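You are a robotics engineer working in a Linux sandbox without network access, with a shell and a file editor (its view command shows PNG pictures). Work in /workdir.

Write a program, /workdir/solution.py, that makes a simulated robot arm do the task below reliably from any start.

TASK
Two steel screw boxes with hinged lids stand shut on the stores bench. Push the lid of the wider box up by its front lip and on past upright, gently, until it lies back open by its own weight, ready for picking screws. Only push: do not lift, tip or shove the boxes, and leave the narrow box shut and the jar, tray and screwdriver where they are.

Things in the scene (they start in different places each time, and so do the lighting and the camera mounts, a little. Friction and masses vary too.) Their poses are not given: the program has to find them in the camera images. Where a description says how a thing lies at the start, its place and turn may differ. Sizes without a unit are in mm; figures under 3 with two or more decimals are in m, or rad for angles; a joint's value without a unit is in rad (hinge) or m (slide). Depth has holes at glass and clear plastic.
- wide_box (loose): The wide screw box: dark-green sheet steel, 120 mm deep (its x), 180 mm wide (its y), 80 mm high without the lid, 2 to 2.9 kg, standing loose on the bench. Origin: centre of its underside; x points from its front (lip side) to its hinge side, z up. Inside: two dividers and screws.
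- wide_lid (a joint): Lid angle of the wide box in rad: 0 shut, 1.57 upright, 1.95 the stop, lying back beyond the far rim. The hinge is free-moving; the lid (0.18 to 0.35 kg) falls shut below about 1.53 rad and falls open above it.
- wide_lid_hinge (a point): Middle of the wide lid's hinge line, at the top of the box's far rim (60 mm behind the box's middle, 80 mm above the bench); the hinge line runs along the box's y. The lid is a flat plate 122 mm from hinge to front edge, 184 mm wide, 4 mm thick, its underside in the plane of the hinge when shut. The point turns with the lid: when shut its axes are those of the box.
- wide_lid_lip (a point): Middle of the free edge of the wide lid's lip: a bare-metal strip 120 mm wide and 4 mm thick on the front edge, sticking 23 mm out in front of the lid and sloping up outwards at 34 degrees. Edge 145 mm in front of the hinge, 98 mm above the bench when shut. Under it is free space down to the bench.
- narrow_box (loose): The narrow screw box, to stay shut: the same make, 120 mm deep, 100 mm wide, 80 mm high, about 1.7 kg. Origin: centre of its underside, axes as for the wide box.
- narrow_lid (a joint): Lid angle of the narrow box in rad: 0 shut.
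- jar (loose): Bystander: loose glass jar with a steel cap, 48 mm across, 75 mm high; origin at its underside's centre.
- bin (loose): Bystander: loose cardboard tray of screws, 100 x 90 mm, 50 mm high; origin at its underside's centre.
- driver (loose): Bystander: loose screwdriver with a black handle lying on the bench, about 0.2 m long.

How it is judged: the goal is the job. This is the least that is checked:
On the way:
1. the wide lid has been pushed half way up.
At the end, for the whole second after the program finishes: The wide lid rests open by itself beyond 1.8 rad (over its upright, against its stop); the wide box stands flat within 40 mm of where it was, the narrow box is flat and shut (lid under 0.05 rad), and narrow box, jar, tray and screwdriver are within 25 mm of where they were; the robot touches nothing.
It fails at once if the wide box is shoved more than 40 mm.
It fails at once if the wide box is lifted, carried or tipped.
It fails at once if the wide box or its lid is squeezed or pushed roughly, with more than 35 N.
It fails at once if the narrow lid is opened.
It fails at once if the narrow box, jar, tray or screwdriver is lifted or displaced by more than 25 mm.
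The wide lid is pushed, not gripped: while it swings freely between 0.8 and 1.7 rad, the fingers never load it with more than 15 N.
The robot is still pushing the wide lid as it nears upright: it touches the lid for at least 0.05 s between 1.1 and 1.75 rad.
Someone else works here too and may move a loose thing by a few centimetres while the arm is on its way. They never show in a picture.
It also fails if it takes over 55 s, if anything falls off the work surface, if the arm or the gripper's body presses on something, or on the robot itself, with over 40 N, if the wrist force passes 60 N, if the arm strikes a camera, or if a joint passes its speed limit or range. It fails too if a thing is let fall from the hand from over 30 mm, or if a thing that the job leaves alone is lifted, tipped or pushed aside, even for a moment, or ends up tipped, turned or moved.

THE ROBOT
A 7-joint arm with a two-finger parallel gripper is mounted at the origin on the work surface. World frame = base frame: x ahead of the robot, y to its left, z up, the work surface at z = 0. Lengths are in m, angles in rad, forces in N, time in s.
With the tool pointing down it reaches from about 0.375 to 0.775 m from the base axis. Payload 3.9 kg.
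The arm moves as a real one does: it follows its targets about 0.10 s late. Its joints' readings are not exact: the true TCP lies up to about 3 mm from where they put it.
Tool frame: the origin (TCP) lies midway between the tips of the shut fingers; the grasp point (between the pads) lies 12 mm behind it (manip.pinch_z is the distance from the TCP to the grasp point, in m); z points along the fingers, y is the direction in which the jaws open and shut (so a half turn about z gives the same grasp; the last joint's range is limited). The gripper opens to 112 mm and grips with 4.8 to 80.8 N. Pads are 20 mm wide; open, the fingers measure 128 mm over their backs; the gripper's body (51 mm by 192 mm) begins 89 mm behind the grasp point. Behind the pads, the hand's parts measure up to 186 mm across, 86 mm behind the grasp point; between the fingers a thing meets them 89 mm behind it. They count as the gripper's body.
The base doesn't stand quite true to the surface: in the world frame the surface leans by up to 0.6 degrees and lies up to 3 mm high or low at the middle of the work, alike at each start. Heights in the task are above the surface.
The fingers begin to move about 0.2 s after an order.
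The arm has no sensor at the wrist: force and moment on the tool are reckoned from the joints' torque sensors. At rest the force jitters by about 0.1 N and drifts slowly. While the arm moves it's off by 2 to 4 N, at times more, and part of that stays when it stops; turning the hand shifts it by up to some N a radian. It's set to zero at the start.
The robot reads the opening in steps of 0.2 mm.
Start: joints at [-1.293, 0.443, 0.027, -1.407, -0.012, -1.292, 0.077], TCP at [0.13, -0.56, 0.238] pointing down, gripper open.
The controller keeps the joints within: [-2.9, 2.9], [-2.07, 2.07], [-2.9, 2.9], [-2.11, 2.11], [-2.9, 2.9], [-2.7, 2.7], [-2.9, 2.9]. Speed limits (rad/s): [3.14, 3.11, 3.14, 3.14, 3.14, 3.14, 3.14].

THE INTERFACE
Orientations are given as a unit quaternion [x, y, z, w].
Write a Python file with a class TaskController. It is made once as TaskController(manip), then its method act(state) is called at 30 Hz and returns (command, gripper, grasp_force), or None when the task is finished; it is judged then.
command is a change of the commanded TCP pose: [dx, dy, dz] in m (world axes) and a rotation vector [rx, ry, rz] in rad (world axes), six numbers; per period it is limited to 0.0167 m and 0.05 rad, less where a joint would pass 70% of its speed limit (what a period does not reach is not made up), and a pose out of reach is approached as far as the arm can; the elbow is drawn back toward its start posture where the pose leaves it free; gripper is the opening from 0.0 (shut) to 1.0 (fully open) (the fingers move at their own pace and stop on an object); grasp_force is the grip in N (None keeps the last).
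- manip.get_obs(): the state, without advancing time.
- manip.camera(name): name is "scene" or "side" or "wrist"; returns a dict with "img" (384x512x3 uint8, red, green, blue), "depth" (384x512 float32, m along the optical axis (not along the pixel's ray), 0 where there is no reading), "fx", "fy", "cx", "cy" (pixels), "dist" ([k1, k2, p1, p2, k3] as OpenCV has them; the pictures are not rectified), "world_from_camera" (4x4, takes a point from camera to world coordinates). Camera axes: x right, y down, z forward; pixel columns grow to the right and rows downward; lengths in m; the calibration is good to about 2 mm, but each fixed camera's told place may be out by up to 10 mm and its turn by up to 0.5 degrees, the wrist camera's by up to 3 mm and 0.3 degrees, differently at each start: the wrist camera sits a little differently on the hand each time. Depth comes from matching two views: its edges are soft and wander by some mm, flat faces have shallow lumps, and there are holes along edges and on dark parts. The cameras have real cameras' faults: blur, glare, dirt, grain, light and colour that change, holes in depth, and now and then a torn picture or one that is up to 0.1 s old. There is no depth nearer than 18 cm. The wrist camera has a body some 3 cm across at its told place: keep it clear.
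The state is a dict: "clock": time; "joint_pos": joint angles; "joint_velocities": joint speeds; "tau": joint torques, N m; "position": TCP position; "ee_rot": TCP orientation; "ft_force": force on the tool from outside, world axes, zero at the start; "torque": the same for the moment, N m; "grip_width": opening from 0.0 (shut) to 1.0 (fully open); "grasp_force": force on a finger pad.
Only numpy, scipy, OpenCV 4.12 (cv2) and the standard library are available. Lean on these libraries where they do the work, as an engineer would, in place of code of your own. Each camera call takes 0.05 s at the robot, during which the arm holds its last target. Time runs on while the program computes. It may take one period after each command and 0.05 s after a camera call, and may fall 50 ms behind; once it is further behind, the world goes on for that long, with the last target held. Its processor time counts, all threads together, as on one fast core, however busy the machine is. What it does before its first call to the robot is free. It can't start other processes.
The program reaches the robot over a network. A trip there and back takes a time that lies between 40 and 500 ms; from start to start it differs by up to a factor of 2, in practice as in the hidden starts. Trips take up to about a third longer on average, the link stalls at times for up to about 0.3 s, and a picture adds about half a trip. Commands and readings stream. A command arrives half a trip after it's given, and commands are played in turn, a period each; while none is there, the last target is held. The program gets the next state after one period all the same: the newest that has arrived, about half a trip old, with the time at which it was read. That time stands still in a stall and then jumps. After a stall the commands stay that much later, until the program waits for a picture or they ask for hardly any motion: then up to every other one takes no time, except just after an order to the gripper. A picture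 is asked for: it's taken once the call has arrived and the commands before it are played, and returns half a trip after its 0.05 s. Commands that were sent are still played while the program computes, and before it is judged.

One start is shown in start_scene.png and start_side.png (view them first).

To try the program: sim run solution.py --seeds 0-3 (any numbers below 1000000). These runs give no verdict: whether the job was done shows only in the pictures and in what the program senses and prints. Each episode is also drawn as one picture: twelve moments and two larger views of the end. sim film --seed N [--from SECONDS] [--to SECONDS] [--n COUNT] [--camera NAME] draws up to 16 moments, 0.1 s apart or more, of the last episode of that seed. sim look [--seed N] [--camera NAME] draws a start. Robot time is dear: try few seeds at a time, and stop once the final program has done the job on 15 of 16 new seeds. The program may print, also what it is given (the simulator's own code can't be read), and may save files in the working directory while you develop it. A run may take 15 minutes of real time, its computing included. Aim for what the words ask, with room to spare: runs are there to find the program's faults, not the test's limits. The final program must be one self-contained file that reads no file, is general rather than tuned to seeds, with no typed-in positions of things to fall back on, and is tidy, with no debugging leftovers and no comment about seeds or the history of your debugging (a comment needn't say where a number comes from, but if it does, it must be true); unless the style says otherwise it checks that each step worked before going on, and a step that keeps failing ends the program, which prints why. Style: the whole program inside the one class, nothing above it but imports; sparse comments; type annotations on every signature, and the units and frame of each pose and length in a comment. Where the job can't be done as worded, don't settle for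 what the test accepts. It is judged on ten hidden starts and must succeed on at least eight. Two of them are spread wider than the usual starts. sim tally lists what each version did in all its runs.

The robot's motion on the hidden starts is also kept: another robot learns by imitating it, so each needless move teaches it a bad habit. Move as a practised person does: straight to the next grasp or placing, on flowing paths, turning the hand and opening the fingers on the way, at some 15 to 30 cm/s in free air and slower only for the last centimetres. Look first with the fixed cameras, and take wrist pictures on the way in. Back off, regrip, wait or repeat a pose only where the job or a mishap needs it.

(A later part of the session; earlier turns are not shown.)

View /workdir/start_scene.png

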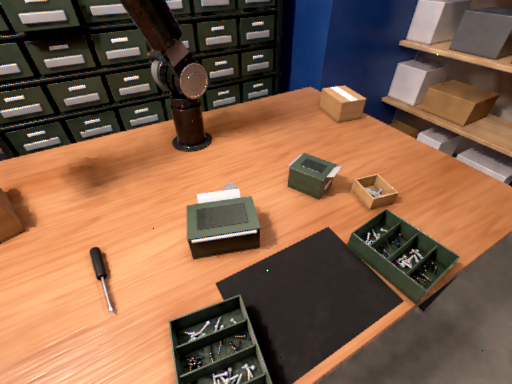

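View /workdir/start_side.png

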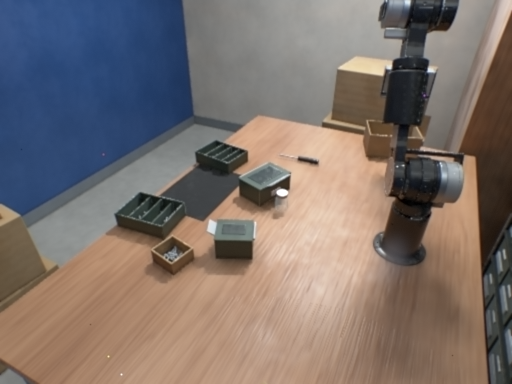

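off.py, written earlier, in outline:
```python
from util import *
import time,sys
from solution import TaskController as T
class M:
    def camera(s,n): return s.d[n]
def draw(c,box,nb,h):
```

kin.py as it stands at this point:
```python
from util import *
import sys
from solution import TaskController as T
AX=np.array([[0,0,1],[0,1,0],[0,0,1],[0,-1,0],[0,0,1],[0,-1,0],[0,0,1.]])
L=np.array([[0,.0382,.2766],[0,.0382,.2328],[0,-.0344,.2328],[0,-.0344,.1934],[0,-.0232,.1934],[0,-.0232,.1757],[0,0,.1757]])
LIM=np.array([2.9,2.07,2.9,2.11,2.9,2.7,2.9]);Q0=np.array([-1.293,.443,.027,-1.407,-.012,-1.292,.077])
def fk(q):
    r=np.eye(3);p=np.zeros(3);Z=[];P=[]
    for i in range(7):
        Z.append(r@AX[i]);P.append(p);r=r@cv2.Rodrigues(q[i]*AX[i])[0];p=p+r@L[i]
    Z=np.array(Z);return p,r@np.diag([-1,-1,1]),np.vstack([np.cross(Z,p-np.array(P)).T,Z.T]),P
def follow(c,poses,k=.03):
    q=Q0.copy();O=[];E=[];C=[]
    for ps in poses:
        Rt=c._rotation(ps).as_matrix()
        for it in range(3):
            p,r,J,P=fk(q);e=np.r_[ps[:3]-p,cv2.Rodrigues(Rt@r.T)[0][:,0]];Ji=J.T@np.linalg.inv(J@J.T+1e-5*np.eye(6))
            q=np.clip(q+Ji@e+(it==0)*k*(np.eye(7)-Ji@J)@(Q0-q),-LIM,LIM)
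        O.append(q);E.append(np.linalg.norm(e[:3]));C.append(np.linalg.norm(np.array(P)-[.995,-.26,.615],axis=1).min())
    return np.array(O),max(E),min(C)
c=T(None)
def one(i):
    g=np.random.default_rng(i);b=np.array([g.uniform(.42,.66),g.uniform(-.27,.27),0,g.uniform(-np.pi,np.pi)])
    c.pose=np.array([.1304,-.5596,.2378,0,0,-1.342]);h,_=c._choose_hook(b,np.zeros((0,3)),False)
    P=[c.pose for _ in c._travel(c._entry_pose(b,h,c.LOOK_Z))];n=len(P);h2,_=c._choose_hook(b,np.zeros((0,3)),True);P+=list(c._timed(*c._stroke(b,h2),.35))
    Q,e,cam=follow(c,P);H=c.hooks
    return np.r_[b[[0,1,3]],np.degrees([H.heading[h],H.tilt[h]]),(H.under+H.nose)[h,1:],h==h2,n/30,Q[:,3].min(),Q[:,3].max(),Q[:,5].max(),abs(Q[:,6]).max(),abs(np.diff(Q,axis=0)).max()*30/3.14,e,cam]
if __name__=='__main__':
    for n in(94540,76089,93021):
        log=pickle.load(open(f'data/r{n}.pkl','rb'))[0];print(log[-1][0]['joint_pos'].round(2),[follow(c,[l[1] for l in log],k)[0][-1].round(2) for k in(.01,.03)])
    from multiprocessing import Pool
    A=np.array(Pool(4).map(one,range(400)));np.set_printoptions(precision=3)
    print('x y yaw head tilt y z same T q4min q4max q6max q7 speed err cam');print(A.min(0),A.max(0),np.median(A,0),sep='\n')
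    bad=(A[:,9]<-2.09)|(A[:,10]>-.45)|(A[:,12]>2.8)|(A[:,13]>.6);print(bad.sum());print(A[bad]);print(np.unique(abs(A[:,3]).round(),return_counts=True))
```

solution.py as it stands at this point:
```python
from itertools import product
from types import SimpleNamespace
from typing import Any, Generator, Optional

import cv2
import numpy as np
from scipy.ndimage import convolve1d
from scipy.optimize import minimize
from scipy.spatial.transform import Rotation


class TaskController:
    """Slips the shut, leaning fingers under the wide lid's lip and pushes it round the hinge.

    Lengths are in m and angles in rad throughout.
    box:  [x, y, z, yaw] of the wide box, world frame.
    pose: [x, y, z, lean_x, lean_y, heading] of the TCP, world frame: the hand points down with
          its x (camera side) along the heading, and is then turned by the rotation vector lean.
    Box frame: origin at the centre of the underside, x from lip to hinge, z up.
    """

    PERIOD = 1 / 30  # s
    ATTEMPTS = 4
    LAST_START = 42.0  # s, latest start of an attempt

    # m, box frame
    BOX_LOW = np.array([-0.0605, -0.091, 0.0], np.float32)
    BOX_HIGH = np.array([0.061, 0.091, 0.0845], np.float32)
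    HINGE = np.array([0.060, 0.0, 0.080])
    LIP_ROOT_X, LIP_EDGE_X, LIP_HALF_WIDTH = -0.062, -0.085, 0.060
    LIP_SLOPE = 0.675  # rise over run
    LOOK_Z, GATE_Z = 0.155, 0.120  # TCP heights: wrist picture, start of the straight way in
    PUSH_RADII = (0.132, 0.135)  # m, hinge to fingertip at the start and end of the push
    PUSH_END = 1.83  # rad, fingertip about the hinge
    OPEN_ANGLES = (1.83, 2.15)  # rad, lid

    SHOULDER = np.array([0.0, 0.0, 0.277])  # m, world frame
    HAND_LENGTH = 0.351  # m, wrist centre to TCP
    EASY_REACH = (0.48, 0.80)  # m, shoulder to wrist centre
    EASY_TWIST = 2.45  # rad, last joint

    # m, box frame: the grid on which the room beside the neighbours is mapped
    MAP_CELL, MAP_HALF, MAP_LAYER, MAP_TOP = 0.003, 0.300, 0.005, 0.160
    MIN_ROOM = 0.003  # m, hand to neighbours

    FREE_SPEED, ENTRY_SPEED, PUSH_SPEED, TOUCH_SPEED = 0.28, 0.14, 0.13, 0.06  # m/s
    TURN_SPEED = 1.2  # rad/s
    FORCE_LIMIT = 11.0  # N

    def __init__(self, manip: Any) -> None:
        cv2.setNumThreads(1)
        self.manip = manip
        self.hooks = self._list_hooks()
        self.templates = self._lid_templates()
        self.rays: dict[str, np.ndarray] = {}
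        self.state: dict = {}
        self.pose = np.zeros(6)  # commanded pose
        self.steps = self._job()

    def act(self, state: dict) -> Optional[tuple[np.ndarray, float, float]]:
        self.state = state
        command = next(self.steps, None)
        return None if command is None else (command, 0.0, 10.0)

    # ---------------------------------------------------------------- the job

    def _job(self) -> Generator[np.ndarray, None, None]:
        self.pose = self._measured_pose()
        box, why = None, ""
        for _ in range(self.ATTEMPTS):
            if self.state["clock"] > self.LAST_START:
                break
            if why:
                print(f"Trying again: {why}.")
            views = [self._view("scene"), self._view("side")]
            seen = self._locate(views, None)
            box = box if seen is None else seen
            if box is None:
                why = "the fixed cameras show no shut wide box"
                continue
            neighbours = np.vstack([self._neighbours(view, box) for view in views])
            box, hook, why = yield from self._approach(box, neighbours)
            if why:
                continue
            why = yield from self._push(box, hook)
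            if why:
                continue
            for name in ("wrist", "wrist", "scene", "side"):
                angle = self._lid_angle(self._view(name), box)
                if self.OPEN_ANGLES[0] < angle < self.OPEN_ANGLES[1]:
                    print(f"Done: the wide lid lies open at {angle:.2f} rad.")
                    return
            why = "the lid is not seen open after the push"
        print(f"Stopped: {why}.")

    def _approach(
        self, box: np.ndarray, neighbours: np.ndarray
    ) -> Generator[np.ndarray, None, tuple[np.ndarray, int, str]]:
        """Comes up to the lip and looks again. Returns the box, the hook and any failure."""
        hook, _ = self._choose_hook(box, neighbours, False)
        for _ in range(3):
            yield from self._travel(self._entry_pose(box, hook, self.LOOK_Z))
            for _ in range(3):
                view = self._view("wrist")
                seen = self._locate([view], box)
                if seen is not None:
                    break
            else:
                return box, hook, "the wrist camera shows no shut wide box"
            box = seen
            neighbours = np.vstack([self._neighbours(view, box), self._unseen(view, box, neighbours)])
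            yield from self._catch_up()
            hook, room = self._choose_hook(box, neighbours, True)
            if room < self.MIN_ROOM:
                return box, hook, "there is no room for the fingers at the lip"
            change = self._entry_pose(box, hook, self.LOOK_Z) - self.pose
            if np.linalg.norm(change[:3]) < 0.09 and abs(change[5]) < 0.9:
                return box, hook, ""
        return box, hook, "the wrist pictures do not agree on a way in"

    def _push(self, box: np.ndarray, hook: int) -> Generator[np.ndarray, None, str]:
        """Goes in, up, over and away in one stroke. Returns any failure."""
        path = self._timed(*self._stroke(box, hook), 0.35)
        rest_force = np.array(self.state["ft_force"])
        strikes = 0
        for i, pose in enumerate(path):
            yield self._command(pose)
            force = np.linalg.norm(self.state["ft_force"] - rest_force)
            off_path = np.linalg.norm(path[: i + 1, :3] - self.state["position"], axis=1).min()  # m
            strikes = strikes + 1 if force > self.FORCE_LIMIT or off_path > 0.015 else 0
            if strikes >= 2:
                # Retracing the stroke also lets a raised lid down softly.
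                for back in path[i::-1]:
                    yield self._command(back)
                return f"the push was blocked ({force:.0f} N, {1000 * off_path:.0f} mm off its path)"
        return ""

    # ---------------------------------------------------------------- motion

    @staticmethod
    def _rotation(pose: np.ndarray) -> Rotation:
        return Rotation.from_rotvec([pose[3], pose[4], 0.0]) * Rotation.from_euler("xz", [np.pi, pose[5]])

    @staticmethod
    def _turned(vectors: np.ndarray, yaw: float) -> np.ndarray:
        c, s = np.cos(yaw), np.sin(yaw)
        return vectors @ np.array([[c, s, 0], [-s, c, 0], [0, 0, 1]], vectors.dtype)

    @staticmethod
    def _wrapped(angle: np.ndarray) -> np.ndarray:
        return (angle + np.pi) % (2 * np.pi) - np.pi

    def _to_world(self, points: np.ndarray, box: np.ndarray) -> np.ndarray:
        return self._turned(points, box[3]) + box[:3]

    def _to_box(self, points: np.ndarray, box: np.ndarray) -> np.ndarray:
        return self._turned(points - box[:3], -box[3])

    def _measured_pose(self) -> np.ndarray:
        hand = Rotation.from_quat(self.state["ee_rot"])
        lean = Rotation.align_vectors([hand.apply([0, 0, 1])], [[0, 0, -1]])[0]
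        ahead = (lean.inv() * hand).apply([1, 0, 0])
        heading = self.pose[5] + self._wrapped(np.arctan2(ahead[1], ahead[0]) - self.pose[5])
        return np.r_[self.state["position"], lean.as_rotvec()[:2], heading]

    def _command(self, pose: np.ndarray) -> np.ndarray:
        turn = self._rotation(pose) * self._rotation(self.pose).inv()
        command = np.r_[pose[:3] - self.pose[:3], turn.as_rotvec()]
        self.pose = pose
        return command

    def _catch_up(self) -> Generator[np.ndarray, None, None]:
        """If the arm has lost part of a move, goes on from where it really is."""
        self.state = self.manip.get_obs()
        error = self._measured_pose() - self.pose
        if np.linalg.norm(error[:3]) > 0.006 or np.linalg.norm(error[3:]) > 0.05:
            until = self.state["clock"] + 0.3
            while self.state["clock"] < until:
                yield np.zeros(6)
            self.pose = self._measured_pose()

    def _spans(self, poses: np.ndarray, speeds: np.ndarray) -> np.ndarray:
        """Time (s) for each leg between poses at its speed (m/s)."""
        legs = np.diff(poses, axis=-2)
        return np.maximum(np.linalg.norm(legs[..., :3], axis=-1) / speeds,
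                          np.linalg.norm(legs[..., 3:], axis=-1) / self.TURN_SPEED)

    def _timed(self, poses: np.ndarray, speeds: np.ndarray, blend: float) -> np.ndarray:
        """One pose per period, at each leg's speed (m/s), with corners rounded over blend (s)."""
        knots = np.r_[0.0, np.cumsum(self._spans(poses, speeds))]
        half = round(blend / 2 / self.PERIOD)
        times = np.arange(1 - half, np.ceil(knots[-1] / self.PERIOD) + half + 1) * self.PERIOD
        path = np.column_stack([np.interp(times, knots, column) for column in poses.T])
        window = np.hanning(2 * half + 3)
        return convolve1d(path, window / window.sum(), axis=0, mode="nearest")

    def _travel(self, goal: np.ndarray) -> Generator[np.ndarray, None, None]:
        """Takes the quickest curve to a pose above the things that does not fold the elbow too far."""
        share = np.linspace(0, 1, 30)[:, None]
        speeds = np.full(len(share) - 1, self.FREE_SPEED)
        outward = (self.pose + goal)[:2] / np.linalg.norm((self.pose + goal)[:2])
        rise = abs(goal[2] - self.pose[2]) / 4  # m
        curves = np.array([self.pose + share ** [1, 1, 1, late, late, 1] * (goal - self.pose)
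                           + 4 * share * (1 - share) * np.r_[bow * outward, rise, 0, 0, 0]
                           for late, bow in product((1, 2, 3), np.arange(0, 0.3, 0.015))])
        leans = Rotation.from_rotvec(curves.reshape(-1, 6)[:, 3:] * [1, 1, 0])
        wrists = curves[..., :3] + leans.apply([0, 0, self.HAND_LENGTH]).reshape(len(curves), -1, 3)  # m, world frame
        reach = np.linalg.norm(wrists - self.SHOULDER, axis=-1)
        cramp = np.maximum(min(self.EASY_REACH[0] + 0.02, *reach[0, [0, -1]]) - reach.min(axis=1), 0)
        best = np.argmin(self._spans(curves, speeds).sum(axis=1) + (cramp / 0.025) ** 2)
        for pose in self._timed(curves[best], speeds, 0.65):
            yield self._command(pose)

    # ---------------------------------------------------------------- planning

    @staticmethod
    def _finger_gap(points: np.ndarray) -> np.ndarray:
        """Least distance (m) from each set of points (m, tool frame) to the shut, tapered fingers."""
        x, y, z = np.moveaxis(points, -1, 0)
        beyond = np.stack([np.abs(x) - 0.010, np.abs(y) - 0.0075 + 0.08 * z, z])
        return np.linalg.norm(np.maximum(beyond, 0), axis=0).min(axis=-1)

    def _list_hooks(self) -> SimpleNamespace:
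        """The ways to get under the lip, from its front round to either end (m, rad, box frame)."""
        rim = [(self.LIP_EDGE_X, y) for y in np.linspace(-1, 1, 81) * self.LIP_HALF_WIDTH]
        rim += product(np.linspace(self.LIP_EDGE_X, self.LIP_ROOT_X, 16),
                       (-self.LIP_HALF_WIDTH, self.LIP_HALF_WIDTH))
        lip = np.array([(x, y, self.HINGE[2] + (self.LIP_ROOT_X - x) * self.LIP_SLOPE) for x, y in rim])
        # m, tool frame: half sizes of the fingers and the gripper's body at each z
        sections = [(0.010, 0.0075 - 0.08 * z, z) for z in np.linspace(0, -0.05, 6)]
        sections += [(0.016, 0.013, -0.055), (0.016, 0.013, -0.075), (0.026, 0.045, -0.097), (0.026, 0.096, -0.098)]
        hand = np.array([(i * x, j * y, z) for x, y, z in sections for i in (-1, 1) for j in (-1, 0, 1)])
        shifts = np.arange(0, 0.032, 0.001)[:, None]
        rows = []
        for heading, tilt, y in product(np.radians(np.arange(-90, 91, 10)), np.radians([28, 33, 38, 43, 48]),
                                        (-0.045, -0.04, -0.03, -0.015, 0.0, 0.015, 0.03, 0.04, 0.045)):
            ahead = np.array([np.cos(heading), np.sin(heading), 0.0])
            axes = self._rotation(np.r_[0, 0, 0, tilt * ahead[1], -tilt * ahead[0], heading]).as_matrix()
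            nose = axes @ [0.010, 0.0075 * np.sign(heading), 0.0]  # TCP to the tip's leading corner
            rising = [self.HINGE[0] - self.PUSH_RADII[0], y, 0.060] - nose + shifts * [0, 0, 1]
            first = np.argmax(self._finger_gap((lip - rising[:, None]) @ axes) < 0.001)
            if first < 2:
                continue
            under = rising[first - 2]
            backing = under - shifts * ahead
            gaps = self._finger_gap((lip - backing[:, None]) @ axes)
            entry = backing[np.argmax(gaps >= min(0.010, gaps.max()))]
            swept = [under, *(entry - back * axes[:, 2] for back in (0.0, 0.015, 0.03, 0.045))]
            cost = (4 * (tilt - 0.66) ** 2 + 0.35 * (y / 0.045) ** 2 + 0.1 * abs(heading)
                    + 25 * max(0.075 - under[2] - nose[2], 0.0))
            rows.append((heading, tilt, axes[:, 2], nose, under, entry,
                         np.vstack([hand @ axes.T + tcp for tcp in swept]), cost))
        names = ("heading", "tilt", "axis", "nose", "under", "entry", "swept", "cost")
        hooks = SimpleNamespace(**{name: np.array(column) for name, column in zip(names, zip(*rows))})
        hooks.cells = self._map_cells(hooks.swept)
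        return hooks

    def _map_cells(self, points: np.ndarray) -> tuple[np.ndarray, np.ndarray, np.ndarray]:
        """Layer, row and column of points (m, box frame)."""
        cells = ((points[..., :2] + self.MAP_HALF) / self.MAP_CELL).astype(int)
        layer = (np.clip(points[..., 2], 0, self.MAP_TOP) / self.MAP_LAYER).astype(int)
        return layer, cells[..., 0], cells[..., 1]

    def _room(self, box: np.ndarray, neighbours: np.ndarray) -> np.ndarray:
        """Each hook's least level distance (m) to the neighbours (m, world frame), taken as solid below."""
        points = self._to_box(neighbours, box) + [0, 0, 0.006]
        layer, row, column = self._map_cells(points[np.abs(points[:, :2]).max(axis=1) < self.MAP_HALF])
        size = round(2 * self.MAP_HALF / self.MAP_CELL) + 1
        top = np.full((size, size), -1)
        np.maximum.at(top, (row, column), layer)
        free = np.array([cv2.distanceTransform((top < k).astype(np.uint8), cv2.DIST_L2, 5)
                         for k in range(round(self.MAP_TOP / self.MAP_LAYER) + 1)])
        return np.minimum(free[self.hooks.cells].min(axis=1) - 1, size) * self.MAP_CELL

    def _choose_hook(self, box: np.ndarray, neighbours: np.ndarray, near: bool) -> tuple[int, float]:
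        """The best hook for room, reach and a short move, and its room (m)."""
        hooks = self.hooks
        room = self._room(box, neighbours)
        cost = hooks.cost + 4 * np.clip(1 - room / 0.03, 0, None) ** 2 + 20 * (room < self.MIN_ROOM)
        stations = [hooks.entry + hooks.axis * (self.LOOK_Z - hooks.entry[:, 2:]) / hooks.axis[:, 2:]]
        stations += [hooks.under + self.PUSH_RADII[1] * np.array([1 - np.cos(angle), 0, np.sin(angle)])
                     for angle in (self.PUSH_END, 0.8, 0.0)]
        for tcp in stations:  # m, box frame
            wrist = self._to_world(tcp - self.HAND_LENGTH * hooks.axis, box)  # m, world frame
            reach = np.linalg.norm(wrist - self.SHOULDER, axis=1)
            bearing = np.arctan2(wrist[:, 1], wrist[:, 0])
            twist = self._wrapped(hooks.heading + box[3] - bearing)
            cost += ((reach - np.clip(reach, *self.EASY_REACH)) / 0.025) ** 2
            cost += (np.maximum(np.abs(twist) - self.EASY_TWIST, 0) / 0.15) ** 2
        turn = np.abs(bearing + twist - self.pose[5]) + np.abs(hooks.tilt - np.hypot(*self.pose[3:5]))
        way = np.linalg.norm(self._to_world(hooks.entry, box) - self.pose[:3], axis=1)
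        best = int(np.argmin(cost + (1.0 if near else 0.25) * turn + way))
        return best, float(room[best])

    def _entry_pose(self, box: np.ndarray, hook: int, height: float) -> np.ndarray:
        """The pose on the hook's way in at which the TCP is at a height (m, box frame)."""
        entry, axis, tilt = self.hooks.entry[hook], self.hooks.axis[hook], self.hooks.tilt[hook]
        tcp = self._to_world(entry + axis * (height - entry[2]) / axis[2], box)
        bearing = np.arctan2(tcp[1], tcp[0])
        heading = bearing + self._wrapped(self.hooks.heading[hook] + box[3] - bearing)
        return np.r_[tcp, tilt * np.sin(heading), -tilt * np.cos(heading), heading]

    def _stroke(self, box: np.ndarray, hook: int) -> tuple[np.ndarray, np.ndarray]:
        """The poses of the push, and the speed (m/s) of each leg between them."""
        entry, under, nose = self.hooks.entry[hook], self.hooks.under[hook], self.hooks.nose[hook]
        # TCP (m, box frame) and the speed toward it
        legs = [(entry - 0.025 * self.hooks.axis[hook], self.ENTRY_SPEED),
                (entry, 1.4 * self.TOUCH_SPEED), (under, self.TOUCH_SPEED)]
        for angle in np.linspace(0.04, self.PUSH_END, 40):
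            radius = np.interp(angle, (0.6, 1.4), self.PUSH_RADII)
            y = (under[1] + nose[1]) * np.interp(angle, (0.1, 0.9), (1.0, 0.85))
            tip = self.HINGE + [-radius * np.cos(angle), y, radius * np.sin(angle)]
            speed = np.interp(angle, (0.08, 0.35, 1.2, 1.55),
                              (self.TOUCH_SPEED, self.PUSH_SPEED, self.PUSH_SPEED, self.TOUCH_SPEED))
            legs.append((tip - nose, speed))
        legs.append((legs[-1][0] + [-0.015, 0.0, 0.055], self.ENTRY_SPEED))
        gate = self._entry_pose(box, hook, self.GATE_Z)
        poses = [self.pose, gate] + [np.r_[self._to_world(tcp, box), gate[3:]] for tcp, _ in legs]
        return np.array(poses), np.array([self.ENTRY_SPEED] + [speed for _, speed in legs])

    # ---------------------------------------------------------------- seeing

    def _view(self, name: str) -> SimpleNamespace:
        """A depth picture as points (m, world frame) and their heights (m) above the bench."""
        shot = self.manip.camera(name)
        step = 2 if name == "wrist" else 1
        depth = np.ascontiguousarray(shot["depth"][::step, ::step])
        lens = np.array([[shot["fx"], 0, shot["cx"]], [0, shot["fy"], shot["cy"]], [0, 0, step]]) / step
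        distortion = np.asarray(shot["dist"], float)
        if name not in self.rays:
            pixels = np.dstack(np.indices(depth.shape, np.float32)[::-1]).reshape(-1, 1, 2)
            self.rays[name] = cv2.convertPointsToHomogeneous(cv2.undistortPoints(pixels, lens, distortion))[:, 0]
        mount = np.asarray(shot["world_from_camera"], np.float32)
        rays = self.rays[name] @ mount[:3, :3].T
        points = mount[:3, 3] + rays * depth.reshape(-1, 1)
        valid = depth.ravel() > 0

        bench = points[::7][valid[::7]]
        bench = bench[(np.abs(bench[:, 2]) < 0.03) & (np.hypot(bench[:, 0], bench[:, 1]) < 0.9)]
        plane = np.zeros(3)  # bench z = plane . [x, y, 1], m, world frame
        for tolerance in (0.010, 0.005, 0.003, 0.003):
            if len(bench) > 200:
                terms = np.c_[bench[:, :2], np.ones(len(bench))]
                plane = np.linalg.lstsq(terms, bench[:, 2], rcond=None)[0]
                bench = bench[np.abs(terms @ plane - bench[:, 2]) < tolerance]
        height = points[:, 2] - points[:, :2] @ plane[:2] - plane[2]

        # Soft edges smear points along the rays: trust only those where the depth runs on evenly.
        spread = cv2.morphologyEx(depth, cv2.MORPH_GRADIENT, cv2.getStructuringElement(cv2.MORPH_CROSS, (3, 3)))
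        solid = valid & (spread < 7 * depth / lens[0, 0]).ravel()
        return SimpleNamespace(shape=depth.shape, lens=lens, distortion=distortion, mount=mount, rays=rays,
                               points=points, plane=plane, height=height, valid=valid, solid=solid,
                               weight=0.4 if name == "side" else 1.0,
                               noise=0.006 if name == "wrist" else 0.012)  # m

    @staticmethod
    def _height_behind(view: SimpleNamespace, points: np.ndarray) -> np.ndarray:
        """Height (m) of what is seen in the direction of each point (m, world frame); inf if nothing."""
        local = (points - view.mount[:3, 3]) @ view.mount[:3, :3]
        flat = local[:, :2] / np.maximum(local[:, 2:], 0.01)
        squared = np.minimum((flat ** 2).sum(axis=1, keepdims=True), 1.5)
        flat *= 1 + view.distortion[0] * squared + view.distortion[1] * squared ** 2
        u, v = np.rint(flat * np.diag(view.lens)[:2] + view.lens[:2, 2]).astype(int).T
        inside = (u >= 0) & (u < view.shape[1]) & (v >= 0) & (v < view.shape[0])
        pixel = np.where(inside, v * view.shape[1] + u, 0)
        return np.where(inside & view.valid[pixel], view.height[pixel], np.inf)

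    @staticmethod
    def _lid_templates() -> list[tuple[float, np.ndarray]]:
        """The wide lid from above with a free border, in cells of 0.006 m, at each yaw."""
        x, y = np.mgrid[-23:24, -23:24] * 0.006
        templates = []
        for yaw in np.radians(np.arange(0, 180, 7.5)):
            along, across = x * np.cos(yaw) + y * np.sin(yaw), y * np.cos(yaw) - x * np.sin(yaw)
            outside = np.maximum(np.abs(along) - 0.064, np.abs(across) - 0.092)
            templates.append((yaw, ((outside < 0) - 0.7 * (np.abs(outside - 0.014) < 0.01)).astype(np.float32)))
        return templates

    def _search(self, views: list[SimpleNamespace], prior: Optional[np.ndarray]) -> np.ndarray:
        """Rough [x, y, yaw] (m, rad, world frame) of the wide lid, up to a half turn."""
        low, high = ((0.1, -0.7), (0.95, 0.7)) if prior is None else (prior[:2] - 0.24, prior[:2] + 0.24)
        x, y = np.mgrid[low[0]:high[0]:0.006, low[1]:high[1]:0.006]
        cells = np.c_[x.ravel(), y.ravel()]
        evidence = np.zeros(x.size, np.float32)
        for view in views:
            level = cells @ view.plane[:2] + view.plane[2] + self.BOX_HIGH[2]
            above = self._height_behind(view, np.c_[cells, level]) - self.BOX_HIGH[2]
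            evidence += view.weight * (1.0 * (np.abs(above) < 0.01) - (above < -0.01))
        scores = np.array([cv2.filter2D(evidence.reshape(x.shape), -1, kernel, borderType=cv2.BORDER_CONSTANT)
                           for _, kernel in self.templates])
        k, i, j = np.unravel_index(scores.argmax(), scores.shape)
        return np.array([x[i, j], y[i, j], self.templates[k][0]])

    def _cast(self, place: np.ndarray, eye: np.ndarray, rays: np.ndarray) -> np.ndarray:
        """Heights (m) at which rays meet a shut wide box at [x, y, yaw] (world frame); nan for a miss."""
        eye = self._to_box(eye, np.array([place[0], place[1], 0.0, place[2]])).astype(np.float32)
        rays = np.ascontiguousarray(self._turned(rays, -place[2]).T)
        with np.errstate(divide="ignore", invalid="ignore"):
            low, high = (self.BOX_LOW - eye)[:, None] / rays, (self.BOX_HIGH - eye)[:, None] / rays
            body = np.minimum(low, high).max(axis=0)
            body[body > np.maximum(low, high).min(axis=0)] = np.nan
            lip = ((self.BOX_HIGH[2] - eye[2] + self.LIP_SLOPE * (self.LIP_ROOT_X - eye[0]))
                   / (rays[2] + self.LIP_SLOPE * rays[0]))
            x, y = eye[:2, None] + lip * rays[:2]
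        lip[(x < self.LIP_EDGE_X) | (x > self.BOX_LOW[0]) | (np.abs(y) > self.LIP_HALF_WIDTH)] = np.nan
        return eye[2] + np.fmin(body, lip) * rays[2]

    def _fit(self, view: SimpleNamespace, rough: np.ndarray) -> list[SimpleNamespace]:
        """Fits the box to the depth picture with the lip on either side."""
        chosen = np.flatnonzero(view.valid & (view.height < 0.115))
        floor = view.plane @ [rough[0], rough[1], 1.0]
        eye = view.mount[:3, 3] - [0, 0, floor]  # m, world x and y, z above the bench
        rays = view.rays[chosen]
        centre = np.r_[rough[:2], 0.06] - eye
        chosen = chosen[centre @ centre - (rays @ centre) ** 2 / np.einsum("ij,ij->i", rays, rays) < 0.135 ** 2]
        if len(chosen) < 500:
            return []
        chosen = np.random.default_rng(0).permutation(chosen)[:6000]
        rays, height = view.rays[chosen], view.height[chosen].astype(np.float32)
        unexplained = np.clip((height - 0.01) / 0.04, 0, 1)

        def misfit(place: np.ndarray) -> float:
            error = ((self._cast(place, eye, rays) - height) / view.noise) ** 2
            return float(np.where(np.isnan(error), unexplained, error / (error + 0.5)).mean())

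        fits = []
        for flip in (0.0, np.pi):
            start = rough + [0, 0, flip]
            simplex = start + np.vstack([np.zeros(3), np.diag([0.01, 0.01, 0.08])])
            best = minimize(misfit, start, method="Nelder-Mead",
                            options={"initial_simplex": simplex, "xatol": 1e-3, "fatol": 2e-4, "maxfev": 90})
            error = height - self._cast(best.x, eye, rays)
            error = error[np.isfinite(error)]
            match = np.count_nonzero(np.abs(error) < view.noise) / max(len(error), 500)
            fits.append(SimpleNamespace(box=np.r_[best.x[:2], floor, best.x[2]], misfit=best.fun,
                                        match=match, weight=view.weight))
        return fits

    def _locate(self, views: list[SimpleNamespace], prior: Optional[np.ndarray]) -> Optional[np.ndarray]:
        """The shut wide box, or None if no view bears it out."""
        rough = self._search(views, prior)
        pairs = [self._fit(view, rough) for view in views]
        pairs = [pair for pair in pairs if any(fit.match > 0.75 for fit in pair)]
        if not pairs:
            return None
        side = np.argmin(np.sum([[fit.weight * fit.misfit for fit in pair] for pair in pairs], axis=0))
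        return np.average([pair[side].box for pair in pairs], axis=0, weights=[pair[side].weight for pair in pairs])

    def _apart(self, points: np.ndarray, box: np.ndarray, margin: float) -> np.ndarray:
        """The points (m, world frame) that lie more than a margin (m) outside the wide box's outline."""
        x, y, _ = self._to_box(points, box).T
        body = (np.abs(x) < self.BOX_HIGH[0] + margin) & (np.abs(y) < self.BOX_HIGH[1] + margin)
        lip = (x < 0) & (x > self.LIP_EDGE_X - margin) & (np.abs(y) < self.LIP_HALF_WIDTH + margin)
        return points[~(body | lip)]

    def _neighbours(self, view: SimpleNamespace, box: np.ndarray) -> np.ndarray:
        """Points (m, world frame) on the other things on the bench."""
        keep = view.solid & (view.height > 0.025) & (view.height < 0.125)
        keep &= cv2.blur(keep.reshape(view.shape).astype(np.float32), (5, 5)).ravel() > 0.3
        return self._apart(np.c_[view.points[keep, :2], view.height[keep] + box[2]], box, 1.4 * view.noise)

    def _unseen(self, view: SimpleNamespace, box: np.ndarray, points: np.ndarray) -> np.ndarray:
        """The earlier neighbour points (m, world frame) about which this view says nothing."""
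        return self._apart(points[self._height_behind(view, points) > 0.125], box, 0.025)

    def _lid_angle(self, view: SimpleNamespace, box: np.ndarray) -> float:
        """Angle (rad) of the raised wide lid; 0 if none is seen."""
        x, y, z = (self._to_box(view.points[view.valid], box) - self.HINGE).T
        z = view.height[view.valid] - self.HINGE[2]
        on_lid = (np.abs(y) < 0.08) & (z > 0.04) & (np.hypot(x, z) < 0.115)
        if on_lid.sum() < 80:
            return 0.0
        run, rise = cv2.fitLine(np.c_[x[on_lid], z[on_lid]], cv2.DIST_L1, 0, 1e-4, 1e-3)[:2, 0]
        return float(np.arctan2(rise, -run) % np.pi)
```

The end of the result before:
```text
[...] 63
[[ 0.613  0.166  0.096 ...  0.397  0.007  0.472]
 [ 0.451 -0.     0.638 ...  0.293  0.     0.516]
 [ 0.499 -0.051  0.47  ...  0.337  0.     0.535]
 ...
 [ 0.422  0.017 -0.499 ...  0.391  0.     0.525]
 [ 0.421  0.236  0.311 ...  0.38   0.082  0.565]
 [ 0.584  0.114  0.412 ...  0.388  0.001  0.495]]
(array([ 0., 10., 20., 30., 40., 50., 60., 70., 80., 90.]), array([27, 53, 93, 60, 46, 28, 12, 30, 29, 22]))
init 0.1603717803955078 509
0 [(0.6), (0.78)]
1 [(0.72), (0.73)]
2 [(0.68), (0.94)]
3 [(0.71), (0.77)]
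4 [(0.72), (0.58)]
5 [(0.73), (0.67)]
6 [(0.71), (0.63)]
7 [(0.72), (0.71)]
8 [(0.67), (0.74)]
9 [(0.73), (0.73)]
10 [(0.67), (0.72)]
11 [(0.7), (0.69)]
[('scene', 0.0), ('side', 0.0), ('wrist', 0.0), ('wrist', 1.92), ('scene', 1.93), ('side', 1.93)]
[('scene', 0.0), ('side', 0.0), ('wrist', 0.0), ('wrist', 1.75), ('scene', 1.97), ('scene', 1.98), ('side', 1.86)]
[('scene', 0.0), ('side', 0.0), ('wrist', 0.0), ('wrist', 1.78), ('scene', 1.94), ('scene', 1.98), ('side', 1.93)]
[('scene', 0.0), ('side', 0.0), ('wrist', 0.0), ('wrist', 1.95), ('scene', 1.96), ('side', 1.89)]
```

```bash
cd /workdir; sed -i 's/fit.match > 0.75/fit.match > 0.84/' solution.py
sed -i 's/def follow(c,poses,k=.03):/def follow(c,poses,k=.03,w=np.array([0,0,1,0,0,0,0])):/; s/@(Q0-q)/@(w*(Q0-q))/' kin.py
python3 - <<'E'
from kin import *
logs=[pickle.load(open(f'data/r{n}.pkl','rb'))[0] for n in(40834,76089,93021)]
for w in([0,0,1,0,0,0,0],[0,0,1,0,1,0,0],[0,1,1,1,0,0,0],[0,1,1,1,1,1,0]):
  for k in(.005,.01,.02,.04):
    print(w,k,[abs(follow(c,[l[1] for l in g],k,np.array(w))[0][:-7]-np.array([l[0]['joint_pos'] for l in g])[7:]).max().round(2).item() for g in logs])
from off import m,c as c2
m.d=pickle.load(open('data/st2.pkl','rb'));V=[c2._view('scene'),c2._view('side')];b=c2._locate(V,None)
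nb=c2._neighbours(V[0],b);nb=nb[(abs(nb[:,2]-b[2]-.085)<.005)&(nb[:,0]>.35)&(nb[:,0]<.75)&(abs(nb[:,1])<.4)];ce=np.median(nb,0)
print(b,[(f.box,f.match) for y in(0,.5,1,1.5,2,2.5) for f in c2._fit(V[1],np.r_[ce[:2],y]) if f.match>.8])
E
```

```text
[0, 0, 1, 0, 0, 0, 0] 0.005 [0.22, 0.38, 2.66]
[0, 0, 1, 0, 0, 0, 0] 0.01 [0.08, 0.17, 2.67]
[0, 0, 1, 0, 0, 0, 0] 0.02 [0.1, 0.1, 2.69]
[0, 0, 1, 0, 0, 0, 0] 0.04 [0.24, 0.29, 2.71]
[0, 0, 1, 0, 1, 0, 0] 0.005 [0.3, 0.44, 0.42]
[0, 0, 1, 0, 1, 0, 0] 0.01 [0.22, 0.26, 0.41]
[0, 0, 1, 0, 1, 0, 0] 0.02 [0.13, 0.08, 0.41]
[0, 0, 1, 0, 1, 0, 0] 0.04 [0.08, 0.13, 0.41]
[0, 1, 1, 1, 0, 0, 0] 0.005 [0.19, 0.35, 0.64]
[0, 1, 1, 1, 0, 0, 0] 0.01 [0.07, 0.11, 0.53]
[0, 1, 1, 1, 0, 0, 0] 0.02 [0.16, 0.15, 0.42]
[0, 1, 1, 1, 0, 0, 0] 0.04 [0.3, 0.32, 0.43]
[0, 1, 1, 1, 1, 1, 0] 0.005 [0.24, 0.39, 0.48]
[0, 1, 1, 1, 1, 1, 0] 0.01 [0.12, 0.19, 0.42]
[0, 1, 1, 1, 1, 1, 0] 0.02 [0.07, 0.02, 0.42]
[0, 1, 1, 1, 1, 1, 0] 0.04 [0.12, 0.15, 0.42]
init 0.15802836418151855 509
[ 0.4681  0.09   -0.0043  2.0752] [(array([ 0.5084,  0.0736, -0.0032,  0.0476]), np.float64(0.8997395833333334)), (array([ 0.5083,  0.0737, -0.0032,  0.0589]), np.float64(0.8985695708712613)), (array([ 0.4831,  0.0732, -0.0032,  3.7214]), np.float64(0.9051490514905149)), (array([ 0.5057,  0.0727, -0.0032, -0.4584]), np.float64(0.9411764705882353)), (array([ 0.4894,  0.075 , -0.0032,  1.1109]), np.float64(0.8823529411764706)), (array([ 0.4852,  0.0857, -0.0032,  1.4651]), np.float64(0.9052496798975672))]
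```

```bash
cd /workdir; sed -i 's/k=.03,w=np.array(\[0,0,1,0,0,0,0\])/k=.02,w=np.array([0,1,1,1,1,1,0])/; s/for n in(94540,76089,93021):/for n in():/; s/precision=3)/precision=3,threshold=99999)/' kin.py; OMP_NUM_THREADS=1 python3 kin.py
```

```text
x y yaw head tilt y z same T q4min q4max q6max q7 speed err cam
[  0.421  -0.27   -3.13  -90.     38.     -0.045   0.061   0.      2.167  -2.11   -1.409  -1.29    1.67    0.204   0.      0.287]
[ 0.659  0.269  3.132 90.    48.     0.045  0.076  1.     4.667 -1.409 -0.461 -0.513  2.756  0.56   0.05   0.64 ]
[  0.556   0.02    0.119 -10.     38.      0.      0.074   1.      3.417  -1.935  -1.38   -1.014   2.279   0.356   0.      0.526]
6
[[  0.609   0.18    0.301 -60.     48.      0.      0.063   1.      4.5    -2.098  -1.357  -0.75    2.603   0.423   0.      0.487]
 [  0.521   0.224   0.114 -50.     48.      0.015   0.071   1.      4.6    -2.11   -1.409  -0.804   2.624   0.415   0.028   0.526]
 [  0.519   0.257   0.036 -40.     43.      0.015   0.072   1.      4.667  -2.11   -1.409  -0.803   2.533   0.386   0.014   0.519]
 [  0.461   0.228   0.551 -90.     43.      0.045   0.066   1.      4.6    -2.108  -1.369  -0.916   2.681   0.366   0.      0.54 ]
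 [  0.578   0.22   -0.104 -30.     43.      0.      0.075   1.      4.6    -2.106  -1.395  -0.749   2.482   0.4     0.      0.491]
 [  0.421   0.236   0.311 -70.     43.      0.045   0.07    1.      4.6    -2.11   -1.409  -0.877   2.658   0.416   0.05    0.565]]
(array([ 0., 10., 20., 30., 40., 50., 60., 70., 80., 90.]), array([27, 53, 93, 60, 46, 28, 12, 30, 29, 22]))
```

```bash
cd /workdir; python3 - <<'E'
from kin import *
Q=np.array([l[0]['joint_pos'] for n in(94540,40834,76089,93021) for l in pickle.load(open(f'data/r{n}.pkl','rb'))[0]]);D=[]
for q in Q[abs(Q[:,2])<.7]:
    p,r,_,_=fk(q);w=p-.351*r[:,2]-[0,0,.277];t=(w[0]*r[1,2]-w[1]*r[0,2])/np.hypot(*w[:2]);D.append((t,np.sqrt(.4656**2+.3868**2+2*.4656*.3868*np.cos(q[3]))-np.linalg.norm(w)))
D=np.array(D);f=np.polyfit(*D.T,1);print(f,D[:,1].std(),(np.polyval(f,D[:,0])-D[:,1]).std())
s=open('solution.py').read()
def rep(a,b):
    global s
    assert s.count(a)==1,a
    s=s.replace(a,b)
rep('''        wrists = curves[..., :3] + leans.apply([0, 0, self.HAND_LENGTH]).reshape(len(curves), -1, 3)  # m, world frame
        reach = np.linalg.norm(wrists - self.SHOULDER, axis=-1)
''','''        reach, _ = self._reach(curves[..., :3], leans.apply([0, 0, -1]).reshape(len(curves), -1, 3))
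''')
rep('''            wrist = self._to_world(tcp - self.HAND_LENGTH * hooks.axis, box)  # m, world frame
            reach = np.linalg.norm(wrist - self.SHOULDER, axis=1)
            bearing = np.arctan2(wrist[:, 1], wrist[:, 0])
''','''            reach, bearing = self._reach(self._to_world(tcp, box), self._turned(hooks.axis, box[3]))
''')
rep('''    def _spans(''','''    def _reach(self, tcp: np.ndarray, axis: np.ndarray) -> tuple[np.ndarray, np.ndarray]:
        """The arm's reach (m) and bearing (rad) for TCP places (m) and tool z axes, world frame."""
        wrist = tcp - self.HAND_LENGTH * axis - self.SHOULDER
        bearing = np.arctan2(wrist[..., 1], wrist[..., 0])
        sideways = axis[..., 1] * np.cos(bearing) - axis[..., 0] * np.sin(bearing)
        return np.linalg.norm(wrist, axis=-1) + self.WRIST_OFFSET * sideways, bearing

    def _spans(''')
rep('''    EASY_REACH = (0.48, 0.80)  # m, shoulder to wrist centre''','''    WRIST_OFFSET = 0.046  # m, forearm's axis to hand's axis
    EASY_REACH = (0.48, 0.80)  # m, shoulder to the forearm's end''')
open('solution.py','w').write(s)
E
OMP_NUM_THREADS=1 python3 kin.py
```

```text
[ 0.0062 -0.0067] 0.008773602606773628 0.008323906515855704
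x y yaw head tilt y z same T q4min q4max q6max q7 speed err cam
[  0.421  -0.27   -3.13  -90.     38.     -0.045   0.061   0.      2.167  -2.11   -1.409  -1.29    1.633   0.204   0.      0.325]
[ 0.659  0.269  3.132 90.    48.     0.045  0.076  1.     4.7   -1.422 -0.128 -0.363  2.766  0.556  0.004  0.655]
[  0.556   0.02    0.119 -20.     38.      0.      0.074   1.      3.433  -1.929  -1.36   -1.028   2.287   0.356   0.      0.532]
4
[[  0.461   0.228   0.551 -90.     48.      0.045   0.069   1.      4.633  -2.11   -1.368  -0.912   2.721   0.38    0.004   0.545]
 [  0.642   0.161  -2.949  90.     38.     -0.045   0.063   1.      4.4    -1.943  -0.284  -1.078   2.198   0.544   0.      0.617]
 [  0.647  -0.092   2.907  90.     38.     -0.045   0.063   1.      3.767  -1.807  -0.128  -1.053   2.219   0.556   0.      0.5  ]
 [  0.421   0.236   0.311 -80.     43.      0.045   0.068   1.      4.667  -2.1    -1.38   -0.95    2.745   0.357   0.      0.551]]
(array([ 0., 10., 20., 30., 40., 50., 60., 70., 80., 90.]), array([ 30,  42, 102,  58,  45,  26,  15,  25,  30,  27]))
```

```bash
cd /workdir; python3 - <<'E'
s=open('solution.py').read()
s=s.replace('''        return np.linalg.norm(wrist, axis=-1) + self.WRIST_OFFSET * sideways, bearing
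''','''        distance = np.linalg.norm(wrist, axis=-1)
        folded = np.interp(distance, self.EASY_REACH, (1.0, 0.0))
        return distance + self.WRIST_OFFSET * sideways * folded, bearing
''')
open('solution.py','w').write(s)
E
OMP_NUM_THREADS=1 python3 kin.py; cat solution.py wrap.txt > dev.py; sim run dev.py --seeds 0; sim run dev.py --seeds 4-9
```

```text
x y yaw head tilt y z same T q4min q4max q6max q7 speed err cam
[  0.421  -0.27   -3.13  -90.     38.     -0.045   0.061   0.      2.167  -2.11   -1.409  -1.29    1.633   0.204   0.      0.287]
[ 0.659  0.269  3.132 90.    48.     0.045  0.076  1.     4.7   -1.409 -0.461 -0.363  2.766  0.499  0.004  0.655]
[  0.556   0.02    0.119 -20.     40.5     0.      0.074   1.      3.4    -1.931  -1.359  -1.023   2.278   0.349   0.      0.533]
2
[[  0.461   0.228   0.551 -90.     48.      0.045   0.069   1.      4.633  -2.11   -1.368  -0.912   2.721   0.38    0.004   0.545]
 [  0.421   0.236   0.311 -80.     43.      0.045   0.068   1.      4.667  -2.1    -1.38   -0.95    2.745   0.357   0.      0.551]]
(array([ 0., 10., 20., 30., 40., 50., 60., 70., 80., 90.]), array([30, 42, 98, 61, 44, 28, 14, 26, 30, 27]))
seed 0: ran (12.49 s, 0.09 s of it while the program computed)
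  peaks (forces smoothed over 0.04 s; joint_speed as a share of its limit): {'wrist_N': 2.39, 'joint_speed': 0.35}
  printed:
    t 0.0 box [0.516  0.1999 0.0054 0.0135]
      hook [-60.  48.] [-0.072  0.     0.063] room 0.149
    t 5.1083 box [ 0.5156  0.2036 -0.0044  0.0123]
      hook [-60.  48.] [-0.072  0.     0.063] room 0.145
    Done: the wide lid lies open at 1.96 rad.
    q [-1.29  0.24 -0.22 -1.99 -0.76 -1.48  0.08] [ 1.13  0.78  0.18 -1.41 -0.01 -0.94  2.63]
    /workdir/data/r94540.pkl
seed 0 drawn, picture: /workdir/pics/film_18_0.png
1 run
seed 4: ran (10.96 s, 0.1 s of it while the program computed)
  peaks (forces smoothed over 0.04 s; joint_speed as a share of its limit): {'wrist_N': 2.94, 'joint_speed': 0.31}
  printed:
    t 0.0 box [0.553  0.1716 0.004  0.6663]
      hook [40. 43.] [-0.072  0.     0.072] room 0.055
    t 3.6583 box [ 0.5569  0.1734 -0.005   0.6851]
      hook [40. 43.] [-0.072  0.     0.072] room 0.040
    Done: the wide lid lies open at 1.96 rad.
    q [-1.29  0.24  0.03 -1.99 -0.01 -1.37 -2.19] [-0.18  0.58  0.5  -1.41  0.82 -0.79  0.08]
    /workdir/data/r24720.pkl
seed 5: ran (10.13 s, 0.1 s of it while the program computed)
  peaks (forces smoothed over 0.04 s; joint_speed as a share of its limit): {'wrist_N': 3.39, 'joint_speed': 0.29}
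  printed:
    t 0.0 box [ 5.9620e-01 -1.6940e-01 -4.0000e-04  1.7678e+00]
      hook [-30.  43.] [-0.072  0.     0.075] room 0.117
    t 3.5083 box [ 5.9530e-01 -1.7020e-01 -6.0000e-04  1.7589e+00]
      hook [-30.  43.] [-0.072  0.     0.075] room 0.114
    Done: the wide lid lies open at 1.95 rad.
    q [-1.29  0.44  0.03 -1.52 -0.01 -1.56 -1.92] [-0.8   0.95  0.72 -0.99  0.57 -1.24  0.08]
    /workdir/data/r83231.pkl
seed 6: ran (11.42 s, 0.1 s of it while the program computed)
  peaks (forces smoothed over 0.04 s; joint_speed as a share of its limit): {'wrist_N': 3.68, 'joint_speed': 0.31}
  printed:
    t 0.0 box [5.7590e-01 1.6600e-01 1.3000e-03 5.1186e+00]
      hook [-10.  38.] [-0.072  0.     0.075] room 0.218
    t 4.6 box [5.7610e-01 1.6410e-01 1.2000e-03 5.1245e+00]
      hook [-10.  38.] [-0.072  0.     0.075] room 0.194
    Done: the wide lid lies open at 1.96 rad.
    q [-1.29  0.12 -0.16 -1.92 -0.64 -1.6   0.08] [ 0.79  0.85  0.3  -1.24 -0.01 -1.06  2.45]
    /workdir/data/r243.pkl
seed 7: ran (9.65 s, 0.1 s of it while the program computed)
  peaks (forces smoothed over 0.04 s; joint_speed as a share of its limit): {'wrist_N': 2.34, 'joint_speed': 0.36}
  printed:
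    t 0.0 box [ 0.5664 -0.0227  0.004   0.7984]
      hook [ 0. 38.] [-0.072 -0.015  0.076] room 0.129
    t 2.9917 box [ 0.5647 -0.0306 -0.0019  0.8324]
      hook [ 0. 38.] [-0.072  0.     0.076] room 0.119
    Done: the wide lid lies open at 1.96 rad.
    q [-1.29  0.24  0.03 -2.03 -0.01 -1.3  -2.04] [-0.38  0.5   0.42 -1.41  0.84 -0.68  0.08]
    /workdir/data/r64183.pkl
seed 8: ran (12.4 s, 0.09 s of it while the program computed)
  peaks (forces smoothed over 0.04 s; joint_speed as a share of its limit): {'wrist_N': 2.75, 'joint_speed': 0.34}
  printed:
    t 0.0 box [ 0.5609  0.2102 -0.0048 -0.07  ]
      hook [-50.  43.] [-0.072  0.     0.067] room 0.167
    t 5.0333 box [ 0.556   0.2157 -0.0036 -0.0712]
      hook [-50.  43.] [-0.072  0.     0.067] room 0.174
    Done: the wide lid lies open at 1.97 rad.
    q [-1.29  0.26 -0.19 -1.95 -0.8  -1.31  0.08] [ 1.05  0.74  0.14 -1.38 -0.01 -0.92  2.5 ]
    /workdir/data/r1572.pkl
seed 9: ran (10.96 s, 0.08 s of it while the program computed)
  peaks (forces smoothed over 0.04 s; joint_speed as a share of its limit): {'wrist_N': 5.48, 'joint_speed': 0.35}
  printed:
    t 0.0 box [ 0.5874 -0.0684 -0.0068  4.6563]
      hook [10. 38.] [-0.072  0.     0.075] room 0.046
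    t 4.025 box [ 5.9120e-01 -7.5600e-02 -1.1000e-03  4.6493e+00]
      hook [10. 38.] [-0.072  0.     0.075] room 0.047
    Done: the wide lid lies open at 1.94 rad.
    q [-1.29  0.14 -0.22 -1.92 -0.7  -1.36  0.08] [ 0.46  0.8   0.22 -1.41 -0.01 -1.02  2.32]
    /workdir/data/r74561.pkl
seed 4 drawn, picture: /workdir/pics/film_24_4.png
seed 5 drawn, picture: /workdir/pics/film_24_5.png
seed 6 drawn, picture: /workdir/pics/film_24_6.png
seed 7 drawn, picture: /workdir/pics/film_24_7.png
seed 8 drawn, picture: /workdir/pics/film_24_8.png
seed 9 drawn, picture: /workdir/pics/film_24_9.png
6 run
```

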